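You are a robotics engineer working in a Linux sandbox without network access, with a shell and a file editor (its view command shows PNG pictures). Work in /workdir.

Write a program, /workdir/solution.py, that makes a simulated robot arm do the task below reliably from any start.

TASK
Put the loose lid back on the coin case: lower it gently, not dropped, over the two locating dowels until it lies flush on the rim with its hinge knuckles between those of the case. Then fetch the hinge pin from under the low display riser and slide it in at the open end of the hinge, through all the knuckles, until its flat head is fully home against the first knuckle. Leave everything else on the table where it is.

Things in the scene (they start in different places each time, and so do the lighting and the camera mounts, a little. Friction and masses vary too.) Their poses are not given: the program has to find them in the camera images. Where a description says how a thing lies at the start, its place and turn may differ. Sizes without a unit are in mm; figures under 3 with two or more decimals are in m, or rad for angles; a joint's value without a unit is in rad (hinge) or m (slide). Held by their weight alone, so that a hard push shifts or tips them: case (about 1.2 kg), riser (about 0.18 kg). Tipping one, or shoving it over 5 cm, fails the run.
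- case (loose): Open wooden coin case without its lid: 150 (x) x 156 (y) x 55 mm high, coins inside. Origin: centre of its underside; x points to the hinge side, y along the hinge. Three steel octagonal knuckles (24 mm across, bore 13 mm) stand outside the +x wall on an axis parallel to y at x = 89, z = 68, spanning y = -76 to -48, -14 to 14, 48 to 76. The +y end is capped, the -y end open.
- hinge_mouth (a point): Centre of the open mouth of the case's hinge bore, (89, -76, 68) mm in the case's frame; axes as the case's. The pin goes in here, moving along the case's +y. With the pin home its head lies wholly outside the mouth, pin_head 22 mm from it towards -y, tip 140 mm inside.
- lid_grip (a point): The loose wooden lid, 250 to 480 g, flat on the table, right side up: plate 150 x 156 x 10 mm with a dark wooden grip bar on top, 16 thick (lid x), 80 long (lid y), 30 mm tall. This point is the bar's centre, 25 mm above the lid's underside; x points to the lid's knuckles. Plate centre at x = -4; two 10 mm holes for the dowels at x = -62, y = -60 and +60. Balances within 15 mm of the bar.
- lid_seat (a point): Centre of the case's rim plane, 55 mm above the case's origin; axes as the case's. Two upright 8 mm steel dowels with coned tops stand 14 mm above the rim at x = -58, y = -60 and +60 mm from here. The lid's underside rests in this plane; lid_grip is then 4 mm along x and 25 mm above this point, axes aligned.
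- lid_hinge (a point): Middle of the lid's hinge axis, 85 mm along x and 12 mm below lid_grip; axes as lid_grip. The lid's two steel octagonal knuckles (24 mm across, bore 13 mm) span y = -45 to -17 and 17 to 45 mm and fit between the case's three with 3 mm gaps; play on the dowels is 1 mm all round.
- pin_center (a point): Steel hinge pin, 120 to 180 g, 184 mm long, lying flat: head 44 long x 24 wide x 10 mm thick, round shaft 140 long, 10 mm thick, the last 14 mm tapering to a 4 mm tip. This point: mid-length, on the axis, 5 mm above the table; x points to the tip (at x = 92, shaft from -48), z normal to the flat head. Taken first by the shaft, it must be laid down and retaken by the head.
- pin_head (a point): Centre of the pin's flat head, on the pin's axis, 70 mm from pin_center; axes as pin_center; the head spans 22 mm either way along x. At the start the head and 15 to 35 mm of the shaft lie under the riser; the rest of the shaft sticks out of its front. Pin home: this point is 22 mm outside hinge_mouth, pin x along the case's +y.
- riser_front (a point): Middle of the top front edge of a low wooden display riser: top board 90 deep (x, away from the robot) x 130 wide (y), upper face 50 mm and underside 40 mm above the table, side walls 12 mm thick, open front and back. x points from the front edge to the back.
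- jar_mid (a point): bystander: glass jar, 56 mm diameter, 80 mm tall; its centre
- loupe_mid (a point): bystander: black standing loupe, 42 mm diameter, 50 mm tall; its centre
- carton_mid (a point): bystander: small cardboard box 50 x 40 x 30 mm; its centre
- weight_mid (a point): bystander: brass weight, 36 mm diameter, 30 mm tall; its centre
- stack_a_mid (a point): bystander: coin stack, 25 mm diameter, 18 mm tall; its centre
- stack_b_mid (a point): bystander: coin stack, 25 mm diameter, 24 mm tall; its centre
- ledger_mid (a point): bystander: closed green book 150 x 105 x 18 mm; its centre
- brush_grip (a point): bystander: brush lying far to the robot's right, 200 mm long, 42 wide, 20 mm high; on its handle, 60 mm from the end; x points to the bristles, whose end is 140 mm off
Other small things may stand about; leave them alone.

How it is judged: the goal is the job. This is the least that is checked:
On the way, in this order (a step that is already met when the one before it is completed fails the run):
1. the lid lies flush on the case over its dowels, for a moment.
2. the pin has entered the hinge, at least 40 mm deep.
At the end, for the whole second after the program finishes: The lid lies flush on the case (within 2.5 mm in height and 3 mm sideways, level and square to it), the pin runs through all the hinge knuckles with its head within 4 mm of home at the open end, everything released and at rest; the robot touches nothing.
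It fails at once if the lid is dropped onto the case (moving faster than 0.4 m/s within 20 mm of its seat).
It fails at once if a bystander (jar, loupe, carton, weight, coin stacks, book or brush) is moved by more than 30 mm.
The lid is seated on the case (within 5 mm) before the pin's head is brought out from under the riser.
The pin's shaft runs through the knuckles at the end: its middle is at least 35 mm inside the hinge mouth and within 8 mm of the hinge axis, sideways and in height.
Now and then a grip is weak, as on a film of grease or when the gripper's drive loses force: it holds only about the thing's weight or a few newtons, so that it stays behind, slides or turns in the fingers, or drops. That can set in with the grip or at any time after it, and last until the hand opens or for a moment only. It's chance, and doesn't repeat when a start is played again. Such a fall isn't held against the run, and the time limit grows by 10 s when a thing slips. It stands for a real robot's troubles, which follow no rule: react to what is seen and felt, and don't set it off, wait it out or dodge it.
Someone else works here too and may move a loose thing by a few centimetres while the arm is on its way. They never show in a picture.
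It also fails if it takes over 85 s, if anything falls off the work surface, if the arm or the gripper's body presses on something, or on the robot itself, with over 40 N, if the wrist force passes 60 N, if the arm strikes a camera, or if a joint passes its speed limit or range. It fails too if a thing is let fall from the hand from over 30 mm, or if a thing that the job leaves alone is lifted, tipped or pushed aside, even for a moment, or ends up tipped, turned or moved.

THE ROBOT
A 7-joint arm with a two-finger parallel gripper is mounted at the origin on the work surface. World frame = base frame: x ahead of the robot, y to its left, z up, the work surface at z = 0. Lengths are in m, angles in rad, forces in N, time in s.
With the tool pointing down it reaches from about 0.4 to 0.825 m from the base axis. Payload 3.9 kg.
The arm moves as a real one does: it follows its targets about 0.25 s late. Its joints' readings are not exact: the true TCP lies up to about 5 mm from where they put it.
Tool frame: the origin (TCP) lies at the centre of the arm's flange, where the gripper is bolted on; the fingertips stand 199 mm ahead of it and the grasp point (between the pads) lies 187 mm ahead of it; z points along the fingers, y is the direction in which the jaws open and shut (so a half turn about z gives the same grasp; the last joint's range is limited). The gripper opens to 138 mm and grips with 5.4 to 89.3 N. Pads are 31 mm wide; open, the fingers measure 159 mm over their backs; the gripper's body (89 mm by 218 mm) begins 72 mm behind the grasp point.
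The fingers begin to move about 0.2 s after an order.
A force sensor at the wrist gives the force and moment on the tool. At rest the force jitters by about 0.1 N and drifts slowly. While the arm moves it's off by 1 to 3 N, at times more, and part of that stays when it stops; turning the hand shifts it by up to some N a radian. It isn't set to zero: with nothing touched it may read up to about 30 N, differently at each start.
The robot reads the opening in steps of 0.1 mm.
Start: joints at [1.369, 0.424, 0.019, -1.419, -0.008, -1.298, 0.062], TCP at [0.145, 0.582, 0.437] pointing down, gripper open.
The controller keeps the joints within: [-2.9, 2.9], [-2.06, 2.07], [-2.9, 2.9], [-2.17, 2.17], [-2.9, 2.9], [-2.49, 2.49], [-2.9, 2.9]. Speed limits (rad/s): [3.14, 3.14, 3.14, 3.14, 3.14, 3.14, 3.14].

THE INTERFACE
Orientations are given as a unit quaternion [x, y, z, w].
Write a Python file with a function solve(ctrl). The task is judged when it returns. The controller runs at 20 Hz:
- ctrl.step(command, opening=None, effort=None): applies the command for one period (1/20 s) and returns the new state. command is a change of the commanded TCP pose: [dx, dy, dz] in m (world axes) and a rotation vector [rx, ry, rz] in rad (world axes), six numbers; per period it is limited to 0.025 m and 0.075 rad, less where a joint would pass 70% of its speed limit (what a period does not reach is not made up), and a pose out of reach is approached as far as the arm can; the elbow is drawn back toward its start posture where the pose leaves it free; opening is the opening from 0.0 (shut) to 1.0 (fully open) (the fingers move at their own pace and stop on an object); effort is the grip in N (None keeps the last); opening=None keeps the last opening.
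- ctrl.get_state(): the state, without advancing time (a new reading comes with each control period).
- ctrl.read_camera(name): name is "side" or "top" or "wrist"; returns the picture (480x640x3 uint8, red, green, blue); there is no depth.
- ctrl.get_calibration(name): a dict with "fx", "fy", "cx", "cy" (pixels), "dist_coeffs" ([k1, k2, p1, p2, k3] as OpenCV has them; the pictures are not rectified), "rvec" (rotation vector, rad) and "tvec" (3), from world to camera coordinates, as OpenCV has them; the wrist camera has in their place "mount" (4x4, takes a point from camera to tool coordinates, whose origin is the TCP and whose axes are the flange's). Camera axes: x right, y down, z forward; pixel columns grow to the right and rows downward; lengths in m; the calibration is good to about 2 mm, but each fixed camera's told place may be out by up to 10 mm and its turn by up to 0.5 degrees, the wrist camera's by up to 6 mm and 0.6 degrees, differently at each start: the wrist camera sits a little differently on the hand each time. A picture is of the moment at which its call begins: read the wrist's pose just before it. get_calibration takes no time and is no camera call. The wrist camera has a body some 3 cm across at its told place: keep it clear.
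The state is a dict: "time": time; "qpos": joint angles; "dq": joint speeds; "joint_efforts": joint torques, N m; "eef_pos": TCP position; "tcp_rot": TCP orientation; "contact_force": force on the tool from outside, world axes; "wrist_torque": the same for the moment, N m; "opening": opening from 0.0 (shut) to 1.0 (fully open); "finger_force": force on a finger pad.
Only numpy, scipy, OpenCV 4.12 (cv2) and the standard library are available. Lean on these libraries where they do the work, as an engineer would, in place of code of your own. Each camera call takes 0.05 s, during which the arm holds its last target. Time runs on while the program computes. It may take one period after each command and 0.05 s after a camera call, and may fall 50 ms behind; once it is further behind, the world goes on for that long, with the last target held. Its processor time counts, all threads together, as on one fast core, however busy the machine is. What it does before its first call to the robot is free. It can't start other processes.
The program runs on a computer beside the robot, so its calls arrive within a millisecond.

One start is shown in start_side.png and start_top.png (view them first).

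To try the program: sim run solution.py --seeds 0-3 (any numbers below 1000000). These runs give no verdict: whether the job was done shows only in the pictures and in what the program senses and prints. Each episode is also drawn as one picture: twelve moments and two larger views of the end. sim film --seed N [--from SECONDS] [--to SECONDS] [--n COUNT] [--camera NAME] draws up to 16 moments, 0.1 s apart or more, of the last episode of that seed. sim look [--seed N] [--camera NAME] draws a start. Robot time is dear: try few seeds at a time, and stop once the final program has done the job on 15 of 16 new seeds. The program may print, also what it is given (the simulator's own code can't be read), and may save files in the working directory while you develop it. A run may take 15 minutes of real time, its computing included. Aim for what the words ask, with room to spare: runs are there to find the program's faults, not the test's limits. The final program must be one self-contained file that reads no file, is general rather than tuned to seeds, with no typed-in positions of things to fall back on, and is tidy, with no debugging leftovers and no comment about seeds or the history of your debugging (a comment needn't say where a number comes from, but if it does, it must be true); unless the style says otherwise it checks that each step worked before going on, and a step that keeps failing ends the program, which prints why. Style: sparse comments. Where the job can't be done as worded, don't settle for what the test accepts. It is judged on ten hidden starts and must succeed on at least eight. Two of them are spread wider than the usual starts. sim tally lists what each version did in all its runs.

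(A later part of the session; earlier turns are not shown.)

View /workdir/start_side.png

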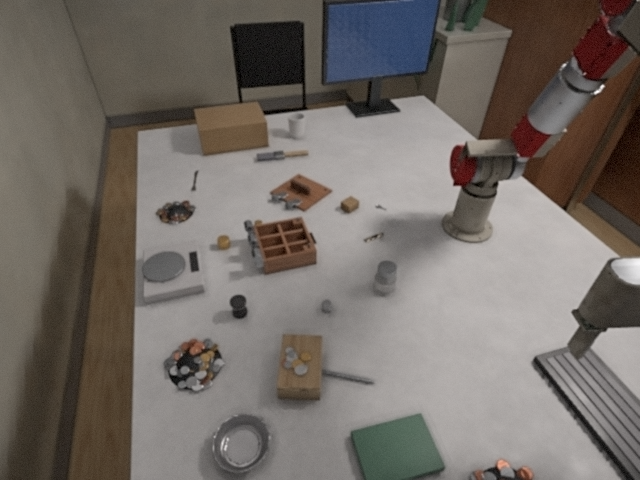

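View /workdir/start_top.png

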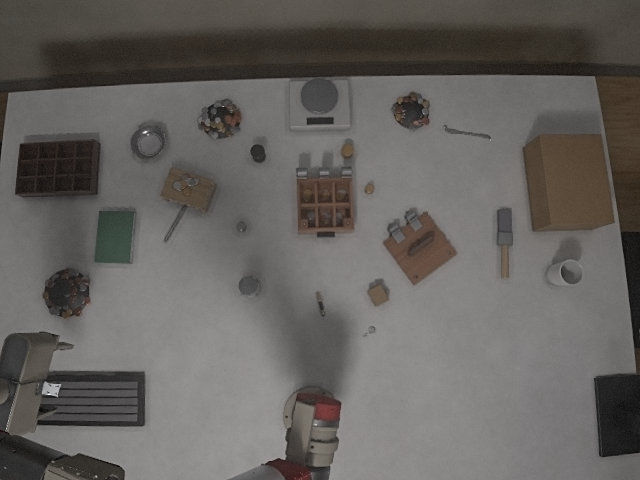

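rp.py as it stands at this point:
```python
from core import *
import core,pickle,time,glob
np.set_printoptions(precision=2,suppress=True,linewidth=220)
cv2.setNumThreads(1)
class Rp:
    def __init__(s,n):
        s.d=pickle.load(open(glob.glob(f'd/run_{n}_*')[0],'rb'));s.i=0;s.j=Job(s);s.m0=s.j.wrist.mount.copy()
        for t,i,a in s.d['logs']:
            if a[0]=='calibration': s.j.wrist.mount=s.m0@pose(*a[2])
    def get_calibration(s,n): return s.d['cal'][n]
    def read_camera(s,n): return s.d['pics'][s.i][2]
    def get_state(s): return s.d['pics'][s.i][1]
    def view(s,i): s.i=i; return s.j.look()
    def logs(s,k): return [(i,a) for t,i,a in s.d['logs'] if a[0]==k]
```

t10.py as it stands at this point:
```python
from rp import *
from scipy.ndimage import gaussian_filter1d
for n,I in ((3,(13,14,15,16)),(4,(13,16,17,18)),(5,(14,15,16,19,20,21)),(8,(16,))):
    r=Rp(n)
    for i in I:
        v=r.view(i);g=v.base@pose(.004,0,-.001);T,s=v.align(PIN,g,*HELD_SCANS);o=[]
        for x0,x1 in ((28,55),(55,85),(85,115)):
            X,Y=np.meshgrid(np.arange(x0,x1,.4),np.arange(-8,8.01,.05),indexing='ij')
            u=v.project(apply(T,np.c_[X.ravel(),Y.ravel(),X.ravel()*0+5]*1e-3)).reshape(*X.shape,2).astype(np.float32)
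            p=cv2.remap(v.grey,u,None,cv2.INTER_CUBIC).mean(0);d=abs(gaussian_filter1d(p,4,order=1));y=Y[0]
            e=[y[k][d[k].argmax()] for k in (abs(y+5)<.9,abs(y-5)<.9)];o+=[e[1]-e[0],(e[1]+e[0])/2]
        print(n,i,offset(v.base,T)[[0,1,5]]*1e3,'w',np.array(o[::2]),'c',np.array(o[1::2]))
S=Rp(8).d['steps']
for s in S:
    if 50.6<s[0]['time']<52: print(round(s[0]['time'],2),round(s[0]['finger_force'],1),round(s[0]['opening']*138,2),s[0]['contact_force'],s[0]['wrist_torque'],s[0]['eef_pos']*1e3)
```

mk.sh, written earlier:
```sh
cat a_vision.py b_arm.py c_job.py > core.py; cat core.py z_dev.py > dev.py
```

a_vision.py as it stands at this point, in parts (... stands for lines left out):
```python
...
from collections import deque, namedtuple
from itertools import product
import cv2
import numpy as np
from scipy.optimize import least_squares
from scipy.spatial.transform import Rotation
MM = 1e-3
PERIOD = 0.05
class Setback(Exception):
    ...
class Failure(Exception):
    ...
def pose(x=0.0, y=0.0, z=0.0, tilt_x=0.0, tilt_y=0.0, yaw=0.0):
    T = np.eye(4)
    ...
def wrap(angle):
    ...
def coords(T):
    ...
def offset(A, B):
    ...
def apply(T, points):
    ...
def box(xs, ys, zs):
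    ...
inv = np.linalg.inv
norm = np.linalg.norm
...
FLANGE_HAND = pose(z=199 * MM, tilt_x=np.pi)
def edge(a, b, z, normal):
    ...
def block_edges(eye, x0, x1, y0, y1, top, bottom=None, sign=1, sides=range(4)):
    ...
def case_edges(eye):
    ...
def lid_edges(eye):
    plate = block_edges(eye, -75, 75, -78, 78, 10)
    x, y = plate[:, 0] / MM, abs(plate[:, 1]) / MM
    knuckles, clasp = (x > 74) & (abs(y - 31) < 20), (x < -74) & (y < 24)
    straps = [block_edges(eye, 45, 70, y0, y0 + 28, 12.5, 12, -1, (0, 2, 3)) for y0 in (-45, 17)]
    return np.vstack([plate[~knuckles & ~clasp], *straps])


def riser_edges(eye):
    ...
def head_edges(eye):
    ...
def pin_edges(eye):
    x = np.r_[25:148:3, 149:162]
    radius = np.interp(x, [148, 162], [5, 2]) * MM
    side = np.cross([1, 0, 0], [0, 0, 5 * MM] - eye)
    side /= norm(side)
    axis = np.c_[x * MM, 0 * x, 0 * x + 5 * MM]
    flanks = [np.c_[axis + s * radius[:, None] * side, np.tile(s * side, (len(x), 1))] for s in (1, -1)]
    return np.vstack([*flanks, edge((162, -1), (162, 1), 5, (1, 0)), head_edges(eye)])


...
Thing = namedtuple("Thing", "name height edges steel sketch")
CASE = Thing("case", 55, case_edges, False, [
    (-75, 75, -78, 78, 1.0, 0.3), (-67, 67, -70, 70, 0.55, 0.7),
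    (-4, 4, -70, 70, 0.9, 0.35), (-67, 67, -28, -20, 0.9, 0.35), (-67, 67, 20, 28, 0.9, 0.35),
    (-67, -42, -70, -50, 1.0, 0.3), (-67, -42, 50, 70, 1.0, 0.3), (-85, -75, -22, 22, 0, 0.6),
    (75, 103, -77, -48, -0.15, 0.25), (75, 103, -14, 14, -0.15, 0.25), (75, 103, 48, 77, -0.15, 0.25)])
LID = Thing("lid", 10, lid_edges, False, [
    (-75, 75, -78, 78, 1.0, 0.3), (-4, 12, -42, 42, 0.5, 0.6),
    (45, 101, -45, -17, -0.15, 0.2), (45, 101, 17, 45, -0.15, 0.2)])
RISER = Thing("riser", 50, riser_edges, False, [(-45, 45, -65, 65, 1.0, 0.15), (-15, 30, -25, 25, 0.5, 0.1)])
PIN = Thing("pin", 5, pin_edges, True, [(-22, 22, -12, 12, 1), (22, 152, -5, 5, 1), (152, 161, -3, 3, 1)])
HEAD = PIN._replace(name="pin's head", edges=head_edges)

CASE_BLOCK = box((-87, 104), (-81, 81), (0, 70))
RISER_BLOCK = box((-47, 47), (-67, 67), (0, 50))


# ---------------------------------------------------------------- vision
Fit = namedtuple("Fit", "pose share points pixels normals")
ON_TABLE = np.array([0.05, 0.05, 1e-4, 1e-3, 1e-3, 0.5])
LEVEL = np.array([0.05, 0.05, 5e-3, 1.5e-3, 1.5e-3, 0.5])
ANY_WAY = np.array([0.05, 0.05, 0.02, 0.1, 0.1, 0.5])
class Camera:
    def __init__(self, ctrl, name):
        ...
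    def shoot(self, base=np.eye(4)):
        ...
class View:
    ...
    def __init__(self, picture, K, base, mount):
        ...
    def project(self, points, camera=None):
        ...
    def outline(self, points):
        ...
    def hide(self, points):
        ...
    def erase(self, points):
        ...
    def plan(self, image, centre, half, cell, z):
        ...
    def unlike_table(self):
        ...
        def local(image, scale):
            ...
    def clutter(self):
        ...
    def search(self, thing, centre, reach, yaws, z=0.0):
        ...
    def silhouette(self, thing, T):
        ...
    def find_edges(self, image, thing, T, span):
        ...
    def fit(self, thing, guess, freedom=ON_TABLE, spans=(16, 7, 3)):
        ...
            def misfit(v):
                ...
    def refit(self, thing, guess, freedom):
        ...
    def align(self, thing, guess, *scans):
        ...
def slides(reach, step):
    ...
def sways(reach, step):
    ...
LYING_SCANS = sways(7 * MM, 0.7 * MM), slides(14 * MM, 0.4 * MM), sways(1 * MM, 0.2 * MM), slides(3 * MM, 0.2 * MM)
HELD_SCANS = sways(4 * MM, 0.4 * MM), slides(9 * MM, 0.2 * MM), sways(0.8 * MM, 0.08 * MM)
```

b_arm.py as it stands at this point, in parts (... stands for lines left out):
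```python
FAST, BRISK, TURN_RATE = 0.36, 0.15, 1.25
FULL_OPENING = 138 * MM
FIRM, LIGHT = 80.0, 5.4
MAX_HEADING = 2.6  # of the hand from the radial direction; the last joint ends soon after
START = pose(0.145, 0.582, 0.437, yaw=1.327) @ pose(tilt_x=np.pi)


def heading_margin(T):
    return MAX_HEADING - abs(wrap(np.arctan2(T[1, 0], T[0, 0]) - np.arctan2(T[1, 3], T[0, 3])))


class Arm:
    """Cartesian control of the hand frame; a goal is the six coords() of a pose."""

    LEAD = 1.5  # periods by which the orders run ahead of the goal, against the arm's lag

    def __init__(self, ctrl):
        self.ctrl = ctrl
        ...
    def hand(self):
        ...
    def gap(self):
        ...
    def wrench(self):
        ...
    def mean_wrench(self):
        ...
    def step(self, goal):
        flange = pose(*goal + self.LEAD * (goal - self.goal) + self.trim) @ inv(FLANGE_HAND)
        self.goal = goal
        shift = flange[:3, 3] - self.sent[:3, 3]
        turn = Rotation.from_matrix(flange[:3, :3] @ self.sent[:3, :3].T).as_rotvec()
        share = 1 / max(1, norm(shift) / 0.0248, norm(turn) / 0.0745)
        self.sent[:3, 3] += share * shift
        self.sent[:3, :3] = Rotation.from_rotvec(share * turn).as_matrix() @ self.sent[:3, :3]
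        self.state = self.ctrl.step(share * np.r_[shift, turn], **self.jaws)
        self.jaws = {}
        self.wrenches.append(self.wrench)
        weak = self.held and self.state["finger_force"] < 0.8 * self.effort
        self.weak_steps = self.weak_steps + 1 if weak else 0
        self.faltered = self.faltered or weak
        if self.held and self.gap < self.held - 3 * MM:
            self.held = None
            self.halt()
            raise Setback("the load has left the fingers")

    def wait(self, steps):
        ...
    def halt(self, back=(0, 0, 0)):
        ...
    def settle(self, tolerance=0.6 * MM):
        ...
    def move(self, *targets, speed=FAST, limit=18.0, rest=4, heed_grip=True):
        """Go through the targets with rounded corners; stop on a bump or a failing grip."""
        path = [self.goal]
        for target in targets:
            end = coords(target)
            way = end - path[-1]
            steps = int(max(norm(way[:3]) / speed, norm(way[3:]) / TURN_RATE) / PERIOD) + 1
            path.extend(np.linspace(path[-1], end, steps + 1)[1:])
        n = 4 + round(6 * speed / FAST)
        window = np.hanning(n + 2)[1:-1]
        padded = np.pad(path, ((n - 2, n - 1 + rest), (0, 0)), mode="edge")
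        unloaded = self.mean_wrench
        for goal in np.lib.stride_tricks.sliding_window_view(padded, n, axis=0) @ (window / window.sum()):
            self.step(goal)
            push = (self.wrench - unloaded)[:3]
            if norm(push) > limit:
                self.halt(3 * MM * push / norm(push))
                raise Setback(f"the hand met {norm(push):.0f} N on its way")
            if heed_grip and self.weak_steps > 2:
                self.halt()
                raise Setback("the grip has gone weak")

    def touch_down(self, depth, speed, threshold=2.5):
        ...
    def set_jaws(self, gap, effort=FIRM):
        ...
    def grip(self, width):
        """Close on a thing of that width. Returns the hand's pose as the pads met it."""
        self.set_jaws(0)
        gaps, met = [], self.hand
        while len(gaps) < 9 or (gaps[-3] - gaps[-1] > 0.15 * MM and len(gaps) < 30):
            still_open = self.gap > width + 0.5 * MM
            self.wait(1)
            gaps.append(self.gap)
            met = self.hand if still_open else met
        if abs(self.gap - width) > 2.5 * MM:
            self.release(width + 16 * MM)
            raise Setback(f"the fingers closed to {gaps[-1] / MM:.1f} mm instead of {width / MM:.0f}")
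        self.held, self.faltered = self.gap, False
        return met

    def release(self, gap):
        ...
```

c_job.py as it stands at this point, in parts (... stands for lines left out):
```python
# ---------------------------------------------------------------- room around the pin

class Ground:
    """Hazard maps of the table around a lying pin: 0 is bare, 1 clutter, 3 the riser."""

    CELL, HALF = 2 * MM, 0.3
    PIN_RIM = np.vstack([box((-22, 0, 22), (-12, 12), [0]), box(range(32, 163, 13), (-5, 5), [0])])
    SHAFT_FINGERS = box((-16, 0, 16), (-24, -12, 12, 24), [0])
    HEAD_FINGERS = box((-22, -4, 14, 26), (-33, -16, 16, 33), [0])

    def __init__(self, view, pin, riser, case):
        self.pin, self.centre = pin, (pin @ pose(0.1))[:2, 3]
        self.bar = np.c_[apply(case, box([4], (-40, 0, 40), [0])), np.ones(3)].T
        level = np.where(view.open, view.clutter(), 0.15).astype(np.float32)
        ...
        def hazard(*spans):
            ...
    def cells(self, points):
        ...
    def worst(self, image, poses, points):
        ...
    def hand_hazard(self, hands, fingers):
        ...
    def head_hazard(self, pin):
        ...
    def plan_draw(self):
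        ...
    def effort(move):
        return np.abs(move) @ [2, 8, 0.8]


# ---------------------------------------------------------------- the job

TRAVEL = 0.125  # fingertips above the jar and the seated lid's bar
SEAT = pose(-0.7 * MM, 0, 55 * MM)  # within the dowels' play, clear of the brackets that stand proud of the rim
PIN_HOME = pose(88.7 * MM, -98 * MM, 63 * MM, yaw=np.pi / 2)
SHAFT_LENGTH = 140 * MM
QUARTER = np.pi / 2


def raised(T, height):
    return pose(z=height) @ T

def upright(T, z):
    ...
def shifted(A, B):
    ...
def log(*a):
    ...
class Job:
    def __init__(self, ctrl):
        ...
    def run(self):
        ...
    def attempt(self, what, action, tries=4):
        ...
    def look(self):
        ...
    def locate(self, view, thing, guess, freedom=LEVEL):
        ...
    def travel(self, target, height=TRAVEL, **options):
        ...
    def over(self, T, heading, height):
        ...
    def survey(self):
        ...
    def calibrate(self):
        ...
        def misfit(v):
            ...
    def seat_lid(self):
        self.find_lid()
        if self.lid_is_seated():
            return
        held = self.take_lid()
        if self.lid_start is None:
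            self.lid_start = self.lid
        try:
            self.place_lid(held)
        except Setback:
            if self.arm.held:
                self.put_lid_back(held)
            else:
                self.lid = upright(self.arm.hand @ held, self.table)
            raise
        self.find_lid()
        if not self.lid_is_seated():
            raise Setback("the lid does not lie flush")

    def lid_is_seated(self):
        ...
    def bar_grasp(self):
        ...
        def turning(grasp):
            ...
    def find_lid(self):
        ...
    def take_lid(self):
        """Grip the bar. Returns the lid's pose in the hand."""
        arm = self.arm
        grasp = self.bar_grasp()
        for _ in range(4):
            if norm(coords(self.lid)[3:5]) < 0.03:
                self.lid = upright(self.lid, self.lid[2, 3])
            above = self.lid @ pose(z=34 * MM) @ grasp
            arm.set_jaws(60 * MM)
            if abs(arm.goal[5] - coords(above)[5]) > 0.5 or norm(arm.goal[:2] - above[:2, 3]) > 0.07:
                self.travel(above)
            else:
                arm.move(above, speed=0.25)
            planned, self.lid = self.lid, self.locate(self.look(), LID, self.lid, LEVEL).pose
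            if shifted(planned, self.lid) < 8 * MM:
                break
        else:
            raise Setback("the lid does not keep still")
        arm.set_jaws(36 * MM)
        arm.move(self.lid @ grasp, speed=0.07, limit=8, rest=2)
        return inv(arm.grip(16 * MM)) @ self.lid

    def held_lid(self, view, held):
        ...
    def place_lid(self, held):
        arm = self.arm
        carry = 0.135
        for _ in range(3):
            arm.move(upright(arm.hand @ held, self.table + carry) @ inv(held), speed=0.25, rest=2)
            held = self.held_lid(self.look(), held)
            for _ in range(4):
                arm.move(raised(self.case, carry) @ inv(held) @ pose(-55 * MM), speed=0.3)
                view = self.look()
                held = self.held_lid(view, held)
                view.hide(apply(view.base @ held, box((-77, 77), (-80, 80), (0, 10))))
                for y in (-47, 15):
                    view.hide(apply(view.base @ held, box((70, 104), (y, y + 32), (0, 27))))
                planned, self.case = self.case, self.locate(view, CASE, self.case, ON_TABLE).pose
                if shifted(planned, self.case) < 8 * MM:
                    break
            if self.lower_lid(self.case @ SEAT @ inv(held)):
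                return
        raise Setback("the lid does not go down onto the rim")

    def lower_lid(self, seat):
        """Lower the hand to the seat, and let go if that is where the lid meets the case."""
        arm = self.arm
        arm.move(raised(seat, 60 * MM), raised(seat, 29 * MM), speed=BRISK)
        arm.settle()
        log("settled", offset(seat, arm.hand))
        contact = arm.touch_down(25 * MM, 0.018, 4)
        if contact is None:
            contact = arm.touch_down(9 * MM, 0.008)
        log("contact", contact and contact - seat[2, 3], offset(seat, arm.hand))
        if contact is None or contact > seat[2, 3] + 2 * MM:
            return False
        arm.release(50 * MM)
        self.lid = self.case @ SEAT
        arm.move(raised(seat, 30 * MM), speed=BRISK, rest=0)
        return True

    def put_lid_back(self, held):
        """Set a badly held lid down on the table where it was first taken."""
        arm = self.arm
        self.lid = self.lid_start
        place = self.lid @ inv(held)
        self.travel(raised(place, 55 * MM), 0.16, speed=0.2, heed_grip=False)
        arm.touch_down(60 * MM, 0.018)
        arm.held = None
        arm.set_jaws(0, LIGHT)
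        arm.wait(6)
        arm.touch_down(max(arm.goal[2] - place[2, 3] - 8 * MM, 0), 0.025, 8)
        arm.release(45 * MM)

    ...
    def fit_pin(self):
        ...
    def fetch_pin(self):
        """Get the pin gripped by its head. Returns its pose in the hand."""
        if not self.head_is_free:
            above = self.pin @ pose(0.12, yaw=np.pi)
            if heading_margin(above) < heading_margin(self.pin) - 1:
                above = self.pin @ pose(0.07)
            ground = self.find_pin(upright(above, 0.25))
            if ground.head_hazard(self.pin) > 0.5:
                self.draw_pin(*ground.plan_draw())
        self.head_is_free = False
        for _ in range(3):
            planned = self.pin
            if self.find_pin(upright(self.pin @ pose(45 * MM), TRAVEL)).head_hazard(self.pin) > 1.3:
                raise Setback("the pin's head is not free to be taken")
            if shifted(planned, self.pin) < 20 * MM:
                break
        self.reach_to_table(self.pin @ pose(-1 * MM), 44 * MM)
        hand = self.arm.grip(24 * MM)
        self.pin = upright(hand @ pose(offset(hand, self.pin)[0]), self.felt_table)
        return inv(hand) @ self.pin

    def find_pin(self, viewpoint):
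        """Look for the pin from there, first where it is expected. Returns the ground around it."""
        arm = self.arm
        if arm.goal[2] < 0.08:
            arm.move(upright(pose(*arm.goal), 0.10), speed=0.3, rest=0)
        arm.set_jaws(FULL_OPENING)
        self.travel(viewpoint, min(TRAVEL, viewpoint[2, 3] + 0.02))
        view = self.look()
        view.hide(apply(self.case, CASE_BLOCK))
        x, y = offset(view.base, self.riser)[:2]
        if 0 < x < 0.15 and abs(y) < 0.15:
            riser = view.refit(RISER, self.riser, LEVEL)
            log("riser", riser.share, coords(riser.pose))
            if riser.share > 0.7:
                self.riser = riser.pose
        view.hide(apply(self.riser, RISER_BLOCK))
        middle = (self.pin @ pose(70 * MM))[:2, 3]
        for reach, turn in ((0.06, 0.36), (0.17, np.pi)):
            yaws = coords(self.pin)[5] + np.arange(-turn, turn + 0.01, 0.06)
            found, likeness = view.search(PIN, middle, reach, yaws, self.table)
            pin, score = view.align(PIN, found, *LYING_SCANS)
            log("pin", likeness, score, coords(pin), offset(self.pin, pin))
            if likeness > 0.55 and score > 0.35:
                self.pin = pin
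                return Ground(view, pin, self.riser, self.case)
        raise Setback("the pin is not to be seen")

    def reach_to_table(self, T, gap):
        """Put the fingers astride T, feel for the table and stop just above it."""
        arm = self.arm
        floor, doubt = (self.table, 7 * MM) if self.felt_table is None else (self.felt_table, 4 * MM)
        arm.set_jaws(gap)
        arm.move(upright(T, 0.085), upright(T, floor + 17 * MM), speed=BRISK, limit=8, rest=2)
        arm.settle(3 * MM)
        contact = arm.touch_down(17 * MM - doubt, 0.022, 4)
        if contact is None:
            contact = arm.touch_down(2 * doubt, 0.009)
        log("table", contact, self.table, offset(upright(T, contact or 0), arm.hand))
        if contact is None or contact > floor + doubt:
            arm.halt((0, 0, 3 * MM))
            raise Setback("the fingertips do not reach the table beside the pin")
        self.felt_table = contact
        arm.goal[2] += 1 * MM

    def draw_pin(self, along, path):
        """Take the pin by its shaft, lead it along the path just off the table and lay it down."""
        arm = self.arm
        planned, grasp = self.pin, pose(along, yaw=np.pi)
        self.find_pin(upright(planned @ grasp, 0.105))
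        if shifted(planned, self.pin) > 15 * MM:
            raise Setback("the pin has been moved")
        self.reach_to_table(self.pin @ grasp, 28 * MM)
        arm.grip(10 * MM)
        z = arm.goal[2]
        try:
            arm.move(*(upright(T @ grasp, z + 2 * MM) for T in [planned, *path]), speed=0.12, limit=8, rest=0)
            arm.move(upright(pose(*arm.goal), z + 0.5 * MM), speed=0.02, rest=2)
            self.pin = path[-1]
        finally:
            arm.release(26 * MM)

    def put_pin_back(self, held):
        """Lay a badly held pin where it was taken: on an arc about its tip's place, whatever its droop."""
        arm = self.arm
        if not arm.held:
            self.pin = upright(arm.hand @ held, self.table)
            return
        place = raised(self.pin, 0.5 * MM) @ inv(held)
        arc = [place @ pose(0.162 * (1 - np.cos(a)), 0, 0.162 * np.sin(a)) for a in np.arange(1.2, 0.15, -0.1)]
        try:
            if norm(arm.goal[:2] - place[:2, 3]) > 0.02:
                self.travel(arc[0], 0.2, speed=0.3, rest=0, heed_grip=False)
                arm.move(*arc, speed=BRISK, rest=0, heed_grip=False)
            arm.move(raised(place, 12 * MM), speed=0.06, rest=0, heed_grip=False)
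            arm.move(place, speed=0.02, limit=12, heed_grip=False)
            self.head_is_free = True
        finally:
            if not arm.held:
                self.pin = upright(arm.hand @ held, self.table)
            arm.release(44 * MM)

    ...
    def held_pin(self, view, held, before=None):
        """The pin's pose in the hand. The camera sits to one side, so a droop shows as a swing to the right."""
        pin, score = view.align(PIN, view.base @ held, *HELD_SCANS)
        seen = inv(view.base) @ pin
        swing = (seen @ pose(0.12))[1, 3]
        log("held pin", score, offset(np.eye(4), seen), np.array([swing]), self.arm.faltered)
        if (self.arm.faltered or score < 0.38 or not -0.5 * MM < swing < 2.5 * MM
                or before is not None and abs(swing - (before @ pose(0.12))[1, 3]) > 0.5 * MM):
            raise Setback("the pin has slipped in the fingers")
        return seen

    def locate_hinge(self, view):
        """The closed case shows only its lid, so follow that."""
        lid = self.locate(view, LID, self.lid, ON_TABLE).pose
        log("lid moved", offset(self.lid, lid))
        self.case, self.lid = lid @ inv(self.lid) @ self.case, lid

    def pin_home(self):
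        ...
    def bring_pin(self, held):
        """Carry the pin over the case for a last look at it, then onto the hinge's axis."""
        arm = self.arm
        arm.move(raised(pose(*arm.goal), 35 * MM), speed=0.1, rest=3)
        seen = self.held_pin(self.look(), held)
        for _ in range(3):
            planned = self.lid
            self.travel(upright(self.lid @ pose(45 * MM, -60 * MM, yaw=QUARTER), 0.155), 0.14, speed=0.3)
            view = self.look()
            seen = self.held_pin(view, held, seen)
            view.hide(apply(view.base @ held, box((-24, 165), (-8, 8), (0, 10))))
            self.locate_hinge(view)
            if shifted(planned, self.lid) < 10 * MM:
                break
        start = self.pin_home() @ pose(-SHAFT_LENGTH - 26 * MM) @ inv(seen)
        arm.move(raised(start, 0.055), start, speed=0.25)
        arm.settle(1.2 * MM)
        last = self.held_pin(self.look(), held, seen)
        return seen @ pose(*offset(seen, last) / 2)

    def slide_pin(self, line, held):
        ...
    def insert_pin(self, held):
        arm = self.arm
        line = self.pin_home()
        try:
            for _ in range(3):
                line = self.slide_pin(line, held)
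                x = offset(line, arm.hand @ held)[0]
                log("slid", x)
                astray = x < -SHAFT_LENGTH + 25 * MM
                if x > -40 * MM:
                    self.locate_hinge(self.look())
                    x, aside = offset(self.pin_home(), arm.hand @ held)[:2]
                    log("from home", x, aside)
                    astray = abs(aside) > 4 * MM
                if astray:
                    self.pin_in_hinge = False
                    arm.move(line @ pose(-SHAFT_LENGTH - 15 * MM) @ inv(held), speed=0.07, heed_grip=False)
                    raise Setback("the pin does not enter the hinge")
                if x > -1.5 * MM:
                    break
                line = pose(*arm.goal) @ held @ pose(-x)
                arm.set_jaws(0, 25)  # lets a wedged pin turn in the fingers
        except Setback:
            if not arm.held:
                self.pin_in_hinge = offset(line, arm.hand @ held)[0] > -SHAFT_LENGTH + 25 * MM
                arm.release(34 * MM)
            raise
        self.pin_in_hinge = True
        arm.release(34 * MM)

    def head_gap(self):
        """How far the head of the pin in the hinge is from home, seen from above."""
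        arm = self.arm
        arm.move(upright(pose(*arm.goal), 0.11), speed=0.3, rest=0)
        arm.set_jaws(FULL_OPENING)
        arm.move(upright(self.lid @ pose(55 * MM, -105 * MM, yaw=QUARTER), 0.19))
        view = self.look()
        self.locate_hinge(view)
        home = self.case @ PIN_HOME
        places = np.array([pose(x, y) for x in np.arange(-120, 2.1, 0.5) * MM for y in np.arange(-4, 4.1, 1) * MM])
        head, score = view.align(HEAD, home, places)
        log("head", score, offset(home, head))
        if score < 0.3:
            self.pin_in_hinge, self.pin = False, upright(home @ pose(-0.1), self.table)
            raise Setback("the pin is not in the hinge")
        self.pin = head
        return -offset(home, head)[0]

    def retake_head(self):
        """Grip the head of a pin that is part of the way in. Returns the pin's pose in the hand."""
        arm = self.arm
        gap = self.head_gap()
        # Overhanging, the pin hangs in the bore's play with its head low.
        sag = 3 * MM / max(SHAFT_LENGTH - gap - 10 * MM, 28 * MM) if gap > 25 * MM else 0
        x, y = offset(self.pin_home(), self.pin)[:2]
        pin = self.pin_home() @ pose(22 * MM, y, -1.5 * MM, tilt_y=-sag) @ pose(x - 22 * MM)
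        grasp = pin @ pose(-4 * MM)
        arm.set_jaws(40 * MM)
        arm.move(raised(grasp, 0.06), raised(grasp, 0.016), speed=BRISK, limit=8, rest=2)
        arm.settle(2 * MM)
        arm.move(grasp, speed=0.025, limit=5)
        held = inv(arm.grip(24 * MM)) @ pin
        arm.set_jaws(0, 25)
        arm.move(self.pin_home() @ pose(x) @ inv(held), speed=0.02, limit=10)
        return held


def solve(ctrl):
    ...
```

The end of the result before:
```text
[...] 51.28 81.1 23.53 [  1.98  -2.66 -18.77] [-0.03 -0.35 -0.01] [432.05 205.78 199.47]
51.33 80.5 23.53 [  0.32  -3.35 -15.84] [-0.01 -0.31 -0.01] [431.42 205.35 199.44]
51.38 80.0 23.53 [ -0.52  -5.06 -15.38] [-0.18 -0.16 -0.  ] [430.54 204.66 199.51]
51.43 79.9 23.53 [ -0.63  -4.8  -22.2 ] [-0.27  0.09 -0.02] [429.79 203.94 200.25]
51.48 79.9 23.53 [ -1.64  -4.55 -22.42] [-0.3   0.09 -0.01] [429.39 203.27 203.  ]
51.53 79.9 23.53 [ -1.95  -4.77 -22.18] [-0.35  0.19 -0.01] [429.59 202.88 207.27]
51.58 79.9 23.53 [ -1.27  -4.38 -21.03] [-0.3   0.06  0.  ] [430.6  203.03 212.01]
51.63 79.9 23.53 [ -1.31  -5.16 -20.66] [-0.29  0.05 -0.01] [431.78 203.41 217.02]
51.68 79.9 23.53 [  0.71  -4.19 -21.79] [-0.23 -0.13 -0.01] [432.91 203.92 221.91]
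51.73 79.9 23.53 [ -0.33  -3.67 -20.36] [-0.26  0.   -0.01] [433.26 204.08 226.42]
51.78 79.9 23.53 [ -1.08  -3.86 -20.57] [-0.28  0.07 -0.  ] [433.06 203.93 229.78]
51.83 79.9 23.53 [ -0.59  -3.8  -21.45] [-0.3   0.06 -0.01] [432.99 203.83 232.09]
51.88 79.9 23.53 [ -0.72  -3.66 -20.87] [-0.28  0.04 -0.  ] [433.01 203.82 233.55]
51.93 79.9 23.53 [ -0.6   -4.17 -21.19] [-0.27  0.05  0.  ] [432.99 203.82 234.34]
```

```bash
cd /workdir; sed -i 's/radius = np.interp(x, \[148, 162\], \[5, 2\]) \* MM/radius = np.interp(x, [148, 162], [4.8, 1.8]) * MM/' a_vision.py; sh mk.sh; cat > t10.py <<'E'
from rp import *
def nods(eye):
    side=np.cross([1,0,0],[0,0,.005]-eye);side/=norm(side);out=[]
    for a in np.arange(-.15,.5,.005):
        T=np.eye(4);T[:3,:3]=cv2.Rodrigues(side*a)[0];out.append(pose(z=.005)@T@pose(z=-.005))
    return np.array(out)
for n,I in ((3,(13,14,15,16)),(4,(13,16,17,18)),(5,(14,15,16,19,20,21)),(8,(16,))):
    r=Rp(n)
    for i in I:
        v=r.view(i);g=v.base@pose(.004,0,-.001);T,s=v.align(PIN,g,*HELD_SCANS);N=nods(apply(inv(T),v.camera[:3,3]))
        D,s2=v.align(PIN,T,N,HELD_SCANS[2],N);d=offset(v.base,T)
        print(n,i,d[[0,1,5]]*1e3,'swing %.2f'%((d[1]+.12*d[5])*1e3),round(s,2),round(s2,2),offset(g,D)[4].round(3))
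E
python3 t10.py
```

```text
3 13 [ 6.8  -0.31  1.98] swing -0.08 0.49 0.49 -0.05
3 14 [ 8.8  -0.13 -8.4 ] swing -1.13 0.66 0.66 0.299
3 15 [  9.     0.18 -11.85] swing -1.24 0.66 0.62 0.304
3 16 [ 9.2  -0.13 -7.9 ] swing -1.08 0.61 0.57 0.269
4 13 [7.   0.65 3.46] swing 1.07 0.56 0.52 0.1
4 16 [8.   0.72 1.98] swing 0.96 0.53 0.48 0.169
4 17 [7.6  0.8  1.48] swing 0.98 0.69 0.64 0.055
4 18 [7.6  0.34 4.44] swing 0.87 0.66 0.61 0.05
5 14 [ 5.2   0.39 -4.94] swing -0.20 0.56 0.53 0.179
5 15 [ 4.6   0.48 -5.43] swing -0.17 0.68 0.64 0.06
5 16 [ 4.6   0.32 -3.95] swing -0.16 0.67 0.63 0.06
5 19 [2.6  0.48 4.94] swing 1.07 0.55 0.52 0.079
5 20 [7.2  0.73 2.96] swing 1.08 0.69 0.64 0.055
5 21 [7.2  0.5  4.94] swing 1.09 0.69 0.64 0.05
8 16 [  0.8    0.84 -12.35] swing -0.64 0.62 0.57 0.06
```

```bash
cd /workdir; cat > b_arm.py <<'E'


# ---------------------------------------------------------------- arm

FAST, BRISK, TURN_RATE = 0.40, 0.15, 1.3
FULL_OPENING = 138 * MM
FIRM, EASY, LIGHT = 80.0, 25.0, 5.4
MAX_HEADING = 2.6  # of the hand from the radial direction; the last joint ends soon after
START = pose(0.145, 0.582, 0.437, yaw=1.327) @ pose(tilt_x=np.pi)


def heading_margin(T):
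    return MAX_HEADING - abs(wrap(np.arctan2(T[1, 0], T[0, 0]) - np.arctan2(T[1, 3], T[0, 3])))


class Arm:
    """Cartesian control of the hand frame; a goal is the six coords() of a pose."""

    def __init__(self, ctrl):
        self.ctrl = ctrl
        self.state = ctrl.get_state()
        self.sent = self.hand @ inv(FLANGE_HAND)
        if abs(offset(START, self.sent)).max() < 0.02:  # the first reading is a little off the first target
            self.sent = START.copy()
        self.goal = coords(self.sent @ FLANGE_HAND)
        self.trim = np.zeros(6)
        self.wrenches = deque([self.wrench], maxlen=4)
        self.jaws = {}
        self.effort = FIRM
        self.held = None  # the gap, while something is gripped
        self.weak_steps = 0
        self.faltered = False  # the finger force has dipped since the grip began

    @property
    def hand(self):
        T = pose(*self.state["eef_pos"])
        T[:3, :3] = Rotation.from_quat(self.state["tcp_rot"]).as_matrix()
        return T @ FLANGE_HAND

    @property
    def gap(self):
        return self.state["opening"] * FULL_OPENING

    @property
    def wrench(self):
        return np.r_[self.state["contact_force"], self.state["wrist_torque"]]

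    @property
    def mean_wrench(self):
        return np.mean(self.wrenches, axis=0)

    def step(self, goal):
        self.goal = goal
        flange = pose(*goal + self.trim) @ inv(FLANGE_HAND)
        shift = flange[:3, 3] - self.sent[:3, 3]
        turn = Rotation.from_matrix(flange[:3, :3] @ self.sent[:3, :3].T).as_rotvec()
        share = 1 / max(1, norm(shift) / 0.021, norm(turn) / 0.068)
        self.sent[:3, 3] += share * shift
        self.sent[:3, :3] = Rotation.from_rotvec(share * turn).as_matrix() @ self.sent[:3, :3]
        self.state = self.ctrl.step(share * np.r_[shift, turn], **self.jaws)
        self.jaws = {}
        self.wrenches.append(self.wrench)

        weak = bool(self.held) and self.state["finger_force"] < 0.8 * self.effort
        self.weak_steps = self.weak_steps + 1 if weak else 0
        self.faltered |= weak
        if self.held and self.gap < self.held - 3 * MM:
            self.held = None
            raise Setback("the load has left the fingers")

    def wait(self, steps):
        for _ in range(steps):
            self.step(self.goal)

    def halt(self, back=(0, 0, 0)):
        """Take back the motion still under way and stay where the hand is now."""
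        self.goal = coords(self.hand) + np.r_[back, 0, 0, 0]
        self.wait(6)

    def move(self, *targets, speed=FAST, limit=18.0, ramp=13, rest=4, heed_grip=True):
        """Go through the targets with rounded corners; stop on a bump or a failing grip.

        The default ramp, in periods, is about as long as one swing of the arm on its base joint."""
        path = [self.goal]
        for target in targets:
            end = coords(target)
            way = end - path[-1]
            steps = int(max(norm(way[:3]) / speed, norm(way[3:]) / TURN_RATE) / PERIOD) + 1
            path.extend(np.linspace(path[-1], end, steps + 1)[1:])
        padded = np.pad(path, ((ramp - 2, ramp - 1 + rest), (0, 0)), mode="edge")
        unloaded = self.mean_wrench
        for goal in np.lib.stride_tricks.sliding_window_view(padded, ramp, axis=0).mean(-1):
            self.step(goal)
            push = (self.wrench - unloaded)[:3]
            if norm(push) > limit:
                self.halt(3 * MM * np.r_[push[:2], abs(push[2])] / norm(push))
                raise Setback(f"the hand met {norm(push):.0f} N on its way")
            if heed_grip and self.weak_steps > 2:
                raise Setback("the grip has gone weak")

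    def steady(self, tolerance, sink=0.0):
        """Wait until the hand has stopped swaying sideways, sinking slowly by up to sink meanwhile.

        The joints stick for a while after a stop or a reversal; an error that outlasts that is trimmed away."""
        floor = self.goal[2] - sink
        errors = deque(maxlen=14)
        for _ in range(50):
            self.step(np.r_[self.goal[:2], max(self.goal[2] - 0.012 * PERIOD, floor), self.goal[3:]])
            error = self.goal - coords(self.hand)
            errors.append(np.r_[error[:2], error[2] * (sink == 0), error[3:5], wrap(error[5])])
            sizes = np.array(errors) * [1, 1, 0.5, 0.1, 0.1, 0.1]
            if len(errors) >= 5 and norm(sizes[-5:], axis=1).max() < tolerance:
                return
            if len(errors) == errors.maxlen and norm(sizes.mean(0)) > max(8 * norm(sizes.std(0)), 1.5 * MM):
                self.trim += np.mean(errors, axis=0)
                errors.clear()

    def touch_down(self, *legs, threshold=3.0):
        """Follow slow (position, speed) legs until something pushes up. Returns the hand's height there."""
        unloaded = self.mean_wrench
        for end, speed in legs:
            steps = int(norm(end - self.goal[:3]) / speed / PERIOD) + 1
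            for position in np.linspace(self.goal[:3], end, steps + 1)[1:]:
                self.step(np.r_[position, self.goal[3:]])
                if self.wrench[2] - unloaded[2] > threshold:
                    self.goal[2] = self.hand[2, 3]
                    return self.goal[2]
        return None

    def set_jaws(self, gap, effort=FIRM):
        self.effort = effort
        self.jaws = {"opening": min(gap / FULL_OPENING, 1.0), "effort": effort}

    def grip(self, width):
        """Close on a thing of that width. Returns the hand's pose as the pads met it."""
        self.set_jaws(0)
        gaps, met = [], self.hand
        while len(gaps) < 9 or (gaps[-3] - gaps[-1] > 0.15 * MM and len(gaps) < 30):
            still_open = self.gap > width + 0.5 * MM
            self.wait(1)
            gaps.append(self.gap)
            met = self.hand if still_open else met
        if abs(self.gap - width) > 2.5 * MM:
            self.release(width + 16 * MM)
            raise Setback(f"the fingers closed to {gaps[-1] / MM:.1f} mm instead of {width / MM:.0f}")
        self.held, self.faltered = self.gap, False
        return met

    def release(self, gap):
        self.held = None
        self.set_jaws(gap)
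        self.wait(6)
E
python3 - <<'E'
def sub(s,a,b):
    assert s.count(a)==1,(s.count(a),a);return s.replace(a,b)
s=open('a_vision.py').read()
s=sub(s,"block_edges(eye, 45, 70, y0, y0 + 28, 12.5, 12, -1, (0, 2, 3)) for y0 in (-45, 17)","block_edges(eye, 44.8, 70, y0, y0 + 28.4, 12.5, 12, -1, (0, 2, 3)) for y0 in (-45.2, 16.8)")
s=sub(s,'''HEAD = PIN''','''SHAFT = PIN._replace(sketch=[(85, 152, -5, 5, 1), (152, 161, -3, 3, 1)])
HEAD = PIN''')
open('a_vision.py','w').write(s)
s=open('c_job.py').read()
s=sub(s,'''SEAT = pose(-0.7 * MM, 0, 55 * MM)  # within the dowels' play, clear of the brackets that stand proud of the rim
PIN_HOME = pose(88.7 * MM, -98 * MM, 63 * MM, yaw=np.pi / 2)
''','''SEAT = pose(z=55 * MM)
PIN_HOME = pose(89.3 * MM, -98 * MM, 63 * MM, yaw=np.pi / 2)
''')
s=sub(s,'''        self.find_lid()
        if self.lid_is_seated():
            return
        held''','''        self.find_lid()
        if not self.lid_is_seated():
            self.carry_lid()
            self.find_lid()
            if not self.lid_is_seated():
                raise Setback("the lid does not lie flush")
        self.case = upright(self.lid, self.table)

    def carry_lid(self):
        held''')
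s=sub(s,'''            raise
        self.find_lid()
        if not self.lid_is_seated():
            raise Setback("the lid does not lie flush")
''','''            raise
''')
s=sub(s,'''        arm.move(self.lid @ grasp, speed=0.07, limit=8, rest=2)''','''        arm.move(self.lid @ grasp, speed=0.07, limit=8, ramp=6, rest=2)''')
s=sub(s,'''@ inv(held), speed=0.25, rest=2)''','''@ inv(held), speed=0.25, ramp=8, rest=2)''')
a=s.index("        arm.move(raised(seat, 60 * MM)");b=s.index('        log("contact"')
s=s[:a]+'''        arm.move(raised(seat, 44 * MM), speed=0.1, rest=0)
        arm.steady(0.9 * MM, 16 * MM)
        log("settled", offset(seat, arm.hand))
        # The knuckles' brackets stand proud of the rim, so the lid is drawn back against its dowels.
        x, z = self.case[:3, 0] * MM, np.array([0, 0, MM])
        contact = arm.touch_down((seat[:3, 3] + 11 * z - 0.7 * x, 0.018), (seat[:3, 3] + 3 * z - 1.8 * x, 0.014),
                                 (seat[:3, 3] - 5 * z - 1.8 * x, 0.008), threshold=4)
'''+s[b:]
s=sub(s,'''        arm.move(raised(seat, 30 * MM), speed=BRISK, rest=0)
''','''        arm.move(raised(seat, 30 * MM), speed=0.2, ramp=4, rest=0, limit=25)
''')
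s=sub(s,"arm.touch_down(60 * MM, 0.018)","arm.touch_down((raised(place, -5 * MM)[:3, 3], 0.018))")
s=sub(s,"arm.touch_down(max(arm.goal[2] - place[2, 3] - 8 * MM, 0), 0.025, 8)","arm.touch_down((np.r_[arm.goal[:2], min(arm.goal[2], place[2, 3] + 8 * MM)], 0.025), threshold=8)")
s=sub(s,"arm.move(upright(pose(*arm.goal), 0.10), speed=0.3, rest=0)","arm.move(upright(pose(*arm.goal), 0.11), speed=0.3, ramp=6, rest=0)")
s=sub(s,'''            found, likeness = view.search(PIN, middle, reach, yaws, self.table)
            pin, score = view.align(PIN, found, *LYING_SCANS)
            log("pin", likeness, score, coords(pin), offset(self.pin, pin))
            if likeness > 0.55 and score > 0.35:''','''            matches = [view.search(part, middle, reach, yaws, self.table) for part in (PIN, SHAFT)]
            pin, score, likeness = max(((*view.align(PIN, found, *LYING_SCANS), likeness) for found, likeness in matches),
                                       key=lambda match: match[1] + match[2] / 2)
            log("pin", likeness, score, coords(pin), offset(self.pin, pin))
            if likeness > 0.55 and score > 0.33:''')
s=sub(s,"((0.06, 0.36), (0.17, np.pi))","((0.09, 0.36), (0.19, np.pi))")
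a=s.index("        arm.move(upright(T, 0.085), upright(T, floor");b=s.index('        log("table"')
s=s[:a]+'''        arm.move(upright(T, 0.088), upright(T, floor + 21 * MM), speed=BRISK, limit=8, rest=0)
        arm.steady(2.5 * MM, 7 * MM)
        contact = arm.touch_down((np.r_[T[:2, 3], floor + doubt], 0.022), (np.r_[T[:2, 3], floor - 2 * doubt], 0.009))
'''+s[b:]
s=sub(s,'''        arm.goal[2] += 1 * MM
''','''        arm.goal[2] = contact + 3.5 * MM  # more than is wanted, to get the joints unstuck
        arm.wait(3)
        arm.goal[2] = contact + 1 * MM
''')
a=s.index("            arm.move(*(upright(T @ grasp, z + 2");b=s.index("            self.pin = path[-1]")
s=s[:a]+'''            arm.move(upright(planned @ grasp, z + 8 * MM), *(upright(T @ grasp, z + 8 * MM) for T in path),
                     speed=0.12, limit=14, ramp=8, rest=0)
            arm.move(upright(pose(*arm.goal), z + 1.5 * MM), speed=0.025, ramp=3, rest=3)
'''+s[b:]
s=sub(s,"self.reach_to_table(self.pin @ grasp, 28 * MM)","self.reach_to_table(self.pin @ grasp, 30 * MM)")
s=sub(s,"(-24, -12, 12, 24)","(-26, -13, 13, 26)")
s=sub(s,"self.pin @ pose(-1 * MM), 44","self.pin @ pose(-2 * MM), 44")
s=sub(s,"not -0.5 * MM < swing < 2.5 * MM","abs(swing) > 2.2 * MM")
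s=sub(s,"arm.move(raised(pose(*arm.goal), 35 * MM), speed=0.1, rest=3)","arm.move(raised(pose(*arm.goal), 50 * MM), speed=0.12, ramp=6, rest=3)")
s=sub(s,'''        arm.move(raised(start, 0.055), start, speed=0.25)
        arm.settle(1.2 * MM)''','''        arm.move(raised(start, 0.06), start, speed=0.2)
        arm.steady(1.5 * MM)''')
s=s.replace("arm.set_jaws(0, 25)","arm.set_jaws(0, EASY)").replace("arm.settle(2 * MM)","arm.steady(2 * MM)")
s=sub(s,"arm.move(upright(pose(*arm.goal), 0.11), speed=0.3, rest=0)","arm.move(upright(pose(*arm.goal), 0.11), speed=0.3, ramp=6, rest=0)")
s=sub(s,"self.case, self.lid = lid @ inv(self.lid) @ self.case, lid","self.case, self.lid = upright(lid, self.table), lid")
s=sub(s,'''            arm.move(raised(place, 12 * MM), speed=0.06, rest=0, heed_grip=False)
            arm.move(place, speed=0.02, limit=12, heed_grip=False)''','''            arm.move(raised(place, 12 * MM), speed=0.08, ramp=5, rest=0, heed_grip=False)
            arm.move(raised(place, 1 * MM), speed=0.02, limit=12, ramp=3, heed_grip=False)''')
s=sub(s,"place = raised(self.pin, 0.5 * MM) @ inv(held)","place = self.pin @ inv(held)")
open('c_job.py','w').write(s)
E
sh mk.sh; time sim run dev.py --seeds 2-4
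```

```text
seed 2: ran (54.35 s, 1.0 s of it while the program computed)
  peaks (forces smoothed over 0.04 s; joint_speed as a share of its limit): {'wrist_N': 8.79, 'joint_speed': 0.64}; upsets: ['lid was moved 19 mm at 8.1 s']
  printed:
    0.0 #0 lid 1 [599.3 -334.6 0.0 -0.0 -0.0 -2162.4]
    0.0 #0 case 1 [443.7 -89.2 0.0 -0.0 0.0 -173.0]
    0.0 #0 riser 1 [546.1 220.2 0.0 0.0 0.0 -12.3]
    3.1 #1 case 1 [437.7 -91.5 -0.3 0.1 -0.1 -161.9]
    5.0 #2 case 1 [431.6 -88.4 -0.6 -0.0 -0.2 -162.8]
    7.0 #3 case 1 [432.7 -81.5 -0.7 -0.2 0.1 -161.8]
    7.0 #3 calibration 0.2304 [-0.9 -4.0 -1.8 2.9 -3.4 -1.4] [4.5 -3.7 -0.0 -0.4 -1.6 0.4]
    8.6 #4 lid 1 [611.3 -337.8 -0.0 -3.1 -5.3 -2153.4] [213.0 -220.6 -55.4 -1.8 -4.1 -1992.0]
    9.8 #5 lid 1 [611.2 -337.7 -0.0 -0.0 0.1 -2155.7]
    12.2 #6 held lid 0.9776 [-0.4 -0.3 -0.4 1.9 -0.5 -2.6] [-0.3 0.4 -19.1 -0.1 0.2 -1573.6]
    14.6 #7 held lid 0.7164 [0.1 0.1 0.2 2.0 1.6 0.6] [-0.1 0.4 -18.7 0.0 0.1 -1572.7]
    14.6 #7 case 1 [436.0 -86.1 -0.0 -0.6 -1.5 -161.8]
    16.2 #7 settled [-0.1 0.1 42.9 0.0 -0.0 -1.1]
    19.2 #7 contact -0.0002586 [-0.1 0.9 -0.3 -2.3 -0.1 -0.4]
    20.9 #8 lid 0.9754 [435.3 -86.0 54.9 1.5 1.3 -162.2] [-0.6 -0.0 -0.1 1.6 3.2 -0.3]
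    22.9 #9 riser 1 [535.8 222.8 -2.5 -0.0 0.0 -11.0]
    22.9 #9 pin 0.7651 0.5729 [545.7 230.8 -0.0 -0.0 0.0 3335.2] [2.6 -10.6 -0.0 0.0 0.0 205.9]
    22.9 #9 draw 0.1 1.823 0.1 -0.03 -0.45 1 0.05287
    24.6 #10 riser 1 [536.1 222.4 -2.5 0.2 0.1 -11.2]
    24.6 #10 pin 0.7311 0.467 [543.5 229.0 -0.0 -0.0 0.0 3331.5] [2.5 1.3 0.0 -0.0 0.0 -3.7]
    27.7 #10 table 0.000475 -1.535e-05 [-0.1 0.3 0.0 0.0 0.1 -0.0]
    34.7 #11 pin 0.8248 0.5956 [439.0 237.6 -0.0 -0.0 0.0 2885.8] [1.9 4.0 0.0 -0.0 0.0 0.6]
    38.0 #11 table 0.0004738 -1.535e-05 [0.2 -0.2 0.0 0.1 -0.1 0.4]
    39.5 #12 held pin 0.5997 [2.3 0.3 0.0 3.3 -3.5 -15.3] [-1.5] False
    42.0 #13 held pin 0.7155 [1.9 0.6 0.0 3.3 -3.5 -17.3] [-1.5] False
    42.0 #13 lid 0.9936 [435.6 -85.4 54.8 1.6 1.2 -160.9]
    42.0 #13 lid moved [0.3 0.7 -0.0 0.1 -0.1 1.3]
    44.5 #14 held pin 0.5851 [1.9 0.6 0.0 3.3 -3.5 -17.3] [-1.5] False
    51.1 #14 slid -0.0008718
    51.1 #15 lid 1 [435.5 -85.9 54.8 1.6 1.1 -162.2]
    51.1 #15 lid moved [-0.0 -0.6 0.0 0.1 -0.1 -1.3]
    51.1 #15 from home -0.0001487 0.0006977
    53.0 #16 lid 1 [435.4 -84.8 54.8 1.7 1.1 -152.4]
    53.0 #16 lid moved [-0.3 1.1 0.0 0.1 -0.0 9.8]
    53.0 #16 head 0.4958 [-0.5 -1.0 0.0 -0.0 0.0 -0.0]
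    53.0 #16 trim [0.0 0.0 0.0 0.0 0.0 0.0]
    d/run_10_904.pkl end 53.0
seed 3: ran (57.01 s, 0.96 s of it while the program computed)
  peaks (forces smoothed over 0.04 s; joint_speed as a share of its limit): {'wrist_N': 8.47, 'joint_speed': 0.65}; upsets: ['lid was moved 25 mm at 8.0 s']
  printed:
    0.0 #0 lid 1 [587.4 -426.8 0.0 -0.0 -0.0 -2281.9]
    0.0 #0 case 1 [565.5 38.3 0.0 0.0 0.0 34.4]
    0.0 #0 riser 1 [520.1 446.7 0.0 -0.0 0.0 325.0]
    3.0 #1 case 1 [563.7 47.4 3.5 -0.1 0.3 39.0]
    4.9 #2 case 1 [563.5 48.6 3.1 -0.1 0.4 39.5]
    6.8 #3 case 1 [564.4 49.9 3.2 0.2 -0.2 39.8]
    6.8 #3 calibration 0.2298 [-1.1 0.3 1.7 5.5 4.5 4.3] [0.0 -1.4 1.4 -2.2 -0.5 -3.5]
    8.9 #4 lid 0.9953 [576.0 -392.9 0.8 -4.1 0.4 -2274.6] [-4.5 -441.5 -56.6 -1.8 1.1 -2310.9]
    10.0 #5 lid 1 [575.7 -393.0 0.9 -0.1 -0.0 -2275.7]
    12.4 #6 held lid 0.9485 [-0.3 -0.1 -0.3 1.8 0.3 0.6] [0.1 0.3 -19.0 -0.0 -0.0 -1571.4]
    15.0 #7 held lid 0.6573 [0.1 0.2 -0.1 2.6 7.0 -0.9] [0.3 0.3 -19.0 6.4 -0.2 -1572.0]
    15.0 #7 case 1 [564.2 48.1 1.4 -2.2 -0.6 34.6]
    18.9 #7 settled [0.2 0.9 27.7 1.5 0.1 0.3]
    21.2 #7 contact -0.0003817 [-0.0 1.0 -0.4 -2.3 0.0 -0.7]
    22.9 #8 lid 0.9951 [563.4 48.5 55.9 0.6 1.4 34.9] [-0.8 0.3 -0.4 2.9 1.9 0.3]
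    24.8 #9 riser 1 [516.4 456.6 0.7 0.0 0.0 326.3]
    24.8 #9 pin 0.7957 0.5192 [517.4 458.8 1.4 -0.0 0.0 3394.2] [0.7 -12.4 1.4 -0.0 0.0 -72.3]
    24.8 #9 draw 0.12 2.599 0.13 0 -0.15 2.5 0.01376
    26.5 #10 riser 1 [516.7 456.5 -0.1 0.0 0.0 326.6]
    26.5 #10 pin 0.7897 0.496 [518.0 456.9 1.4 -0.0 0.0 3382.5] [-0.1 2.1 0.0 -0.0 0.0 -11.7]
    29.8 #10 table 0.0006173 0.001376 [-0.0 0.3 0.0 -0.1 0.2 0.5]
    37.2 #11 pin 0.8098 0.5119 [393.6 424.0 1.4 -0.0 0.0 3224.3] [-1.8 2.6 0.0 -0.0 0.0 -19.9]
    41.0 #11 table 0.000644 0.001376 [0.2 -0.2 0.0 0.5 -0.4 0.9]
    42.5 #12 held pin 0.4159 [-0.1 0.9 -0.5 -0.3 0.6 -9.9] [-0.3] False
    45.2 #13 held pin 0.7301 [-0.5 0.5 -0.5 -0.3 0.6 -3.5] [0.1] False
    45.2 #13 lid 1 [563.5 48.8 55.9 0.7 1.3 35.6]
    45.2 #13 lid moved [0.1 0.3 -0.0 0.1 -0.1 0.6]
    47.9 #14 held pin 0.6875 [-0.5 0.3 -0.5 -0.3 0.6 -1.0] [0.2] False
    53.8 #14 slid -0.001739
    53.8 #15 lid 1 [563.4 48.2 55.9 0.7 1.2 35.2]
    53.8 #15 lid moved [-0.1 -0.6 0.0 -0.1 -0.1 -0.4]
    53.8 #15 from home -0.0011 8.432e-06
    55.6 #16 lid 1 [563.3 48.8 56.0 0.7 1.1 35.5]
    55.6 #16 lid moved [-0.1 0.6 0.0 0.0 -0.1 0.3]
    55.6 #16 head 0.5789 [-0.5 0.0 0.0 -0.0 0.0 0.0]
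    55.6 #16 trim [0.0 0.0 0.0 0.0 0.0 0.0]
    d/run_9_904.pkl end 55.6
seed 4: ran (62.46 s, 1.96 s of it while the program computed)
  peaks (forces smoothed over 0.04 s; joint_speed as a share of its limit): {'wrist_N': 12.75, 'joint_speed': 0.57}
  printed:
    0.0 #0 lid 1 [508.9 -202.4 -0.0 0.0 -0.0 -505.4]
    0.0 #0 case 1 [609.6 33.4 0.0 -0.0 0.0 -181.2]
    0.0 #0 riser 1 [600.9 282.8 0.0 -0.0 0.0 181.5]
    3.1 #1 case 1 [616.9 34.1 -4.2 -0.0 -0.0 -155.3]
    4.9 #2 case 1 [617.4 34.3 -4.1 0.1 -0.0 -155.0]
    6.8 #3 case 1 [617.5 34.5 -4.2 0.2 -0.1 -155.3]
    6.8 #3 calibration 0.1935 [-0.6 2.0 -2.3 4.6 2.1 2.9] [-0.0 -0.3 -1.6 0.2 -2.1 -2.3]
    8.4 #4 lid 1 [519.2 -205.4 -2.3 0.2 -2.8 -487.8] [-59.4 -252.1 -55.5 0.4 -0.6 -330.2]
    9.6 #5 lid 0.9832 [519.1 -205.7 -2.1 0.1 -0.0 -489.1]
    11.9 #6 held lid 0.9683 [-0.1 -0.1 -0.0 3.2 5.7 1.8] [0.2 0.0 -18.5 0.3 0.5 1572.8]
    13.8 #7 held lid 0.8254 [-0.0 -0.1 0.1 4.1 2.4 0.7] [0.3 -0.0 -18.5 0.2 0.8 1573.3]
    13.8 #7 case 1 [617.3 33.8 -1.6 -0.1 -2.1 -157.8]
    15.6 #7 settled [-0.3 -0.1 41.7 0.0 0.1 -0.2]
    18.6 #7 contact -0.0004249 [0.2 -0.8 -0.4 2.6 -0.0 -1.7]
    20.3 #8 lid 1 [616.2 34.0 52.7 1.6 -0.3 -159.0] [-1.0 -0.0 -0.7 1.4 2.1 -1.2]
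    22.7 #9 riser 1 [604.1 287.4 -3.5 -0.0 -0.0 196.9]
    22.7 #9 pin 0.7779 0.4478 [608.2 313.8 -1.6 -0.0 0.0 3529.2] [-10.8 -29.1 -1.6 -0.0 0.0 206.0]
    22.7 #9 draw 0.1 1.029 0.12 0.015 -0.6 0.4 0.002754
    24.2 #10 riser 1 [604.5 286.9 -3.4 -0.0 0.0 196.3]
    24.2 #10 pin 0.7997 0.4664 [604.4 313.3 -1.6 -0.0 0.0 3545.2] [3.8 -1.0 0.0 -0.0 0.0 16.0]
    27.2 #10 table 0.0005828 -0.001604 [-0.3 0.3 0.0 -0.1 0.3 0.7]
    29.9 s, fitting the pin: the grip has gone weak
    31.9 #11 riser 1 [604.2 287.6 -3.5 0.0 0.0 197.5]
    31.9 #11 pin 0.6167 0.2886 [717.6 378.7 -1.6 -0.0 0.0 3305.2] [-129.8 -15.7 0.0 -0.0 0.0 -240.0]
    31.9 #11 pin 0.8345 0.4805 [507.7 256.6 -1.6 -0.0 0.0 2936.0] [111.2 14.1 0.0 -0.0 0.0 -609.2]
    35.6 #12 pin 0.8589 0.406 [506.4 254.0 -1.6 -0.0 0.0 2926.1] [0.7 2.8 0.0 -0.0 0.0 -9.9]
    39.0 #12 table 0.0006364 -0.001604 [0.5 0.1 0.0 0.6 -0.6 0.3]
    41.3 s, fitting the pin: the grip has gone weak
    42.9 #13 pin 0.8491 0.4083 [506.7 257.1 -1.6 -0.0 0.0 2919.4] [0.3 -0.8 -2.2 -0.0 0.0 -6.2]
    46.2 #13 table 0.0006311 -0.001604 [-0.2 0.2 0.0 -0.1 0.1 1.4]
    47.6 #14 held pin 0.5184 [3.6 -0.1 0.1 3.0 -2.2 15.3] [1.8] False
    50.0 #15 held pin 0.6883 [3.4 0.2 0.1 3.0 -2.2 12.3] [1.7] False
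    50.0 #15 lid 0.9936 [615.8 33.9 52.7 1.8 -0.4 -157.8]
    50.0 #15 lid moved [-0.3 -0.1 0.0 0.1 -0.1 1.2]
    52.5 #16 held pin 0.6697 [3.4 0.2 0.1 3.0 -2.2 13.3] [1.8] False
    59.2 #16 slid -8.155e-05
    59.2 #17 lid 1 [615.5 33.1 52.7 1.7 -0.4 -158.8]
    59.2 #17 lid moved [-0.2 -0.8 0.0 -0.1 -0.1 -1.0]
    59.2 #17 from home 0.0008371 0.0001757
    61.0 #18 lid 1 [615.6 33.8 52.7 1.8 -0.4 -158.9]
    61.0 #18 lid moved [-0.0 0.7 -0.0 0.1 0.1 -0.1]
    61.0 #18 head 0.5259 [-0.5 -2.0 0.0 -0.0 0.0 0.0]
    61.0 #18 trim [0.0 0.0 0.0 0.0 0.0 0.0]
    d/run_11_904.pkl end 61.05
seed 2 drawn, picture: /workdir/pics/film_12_2.png
seed 3 drawn, picture: /workdir/pics/film_12_3.png
seed 4 drawn, picture: /workdir/pics/film_12_4.png
3 run

real	1m37.408s
user	0m0.038s
sys	0m0.015s
```

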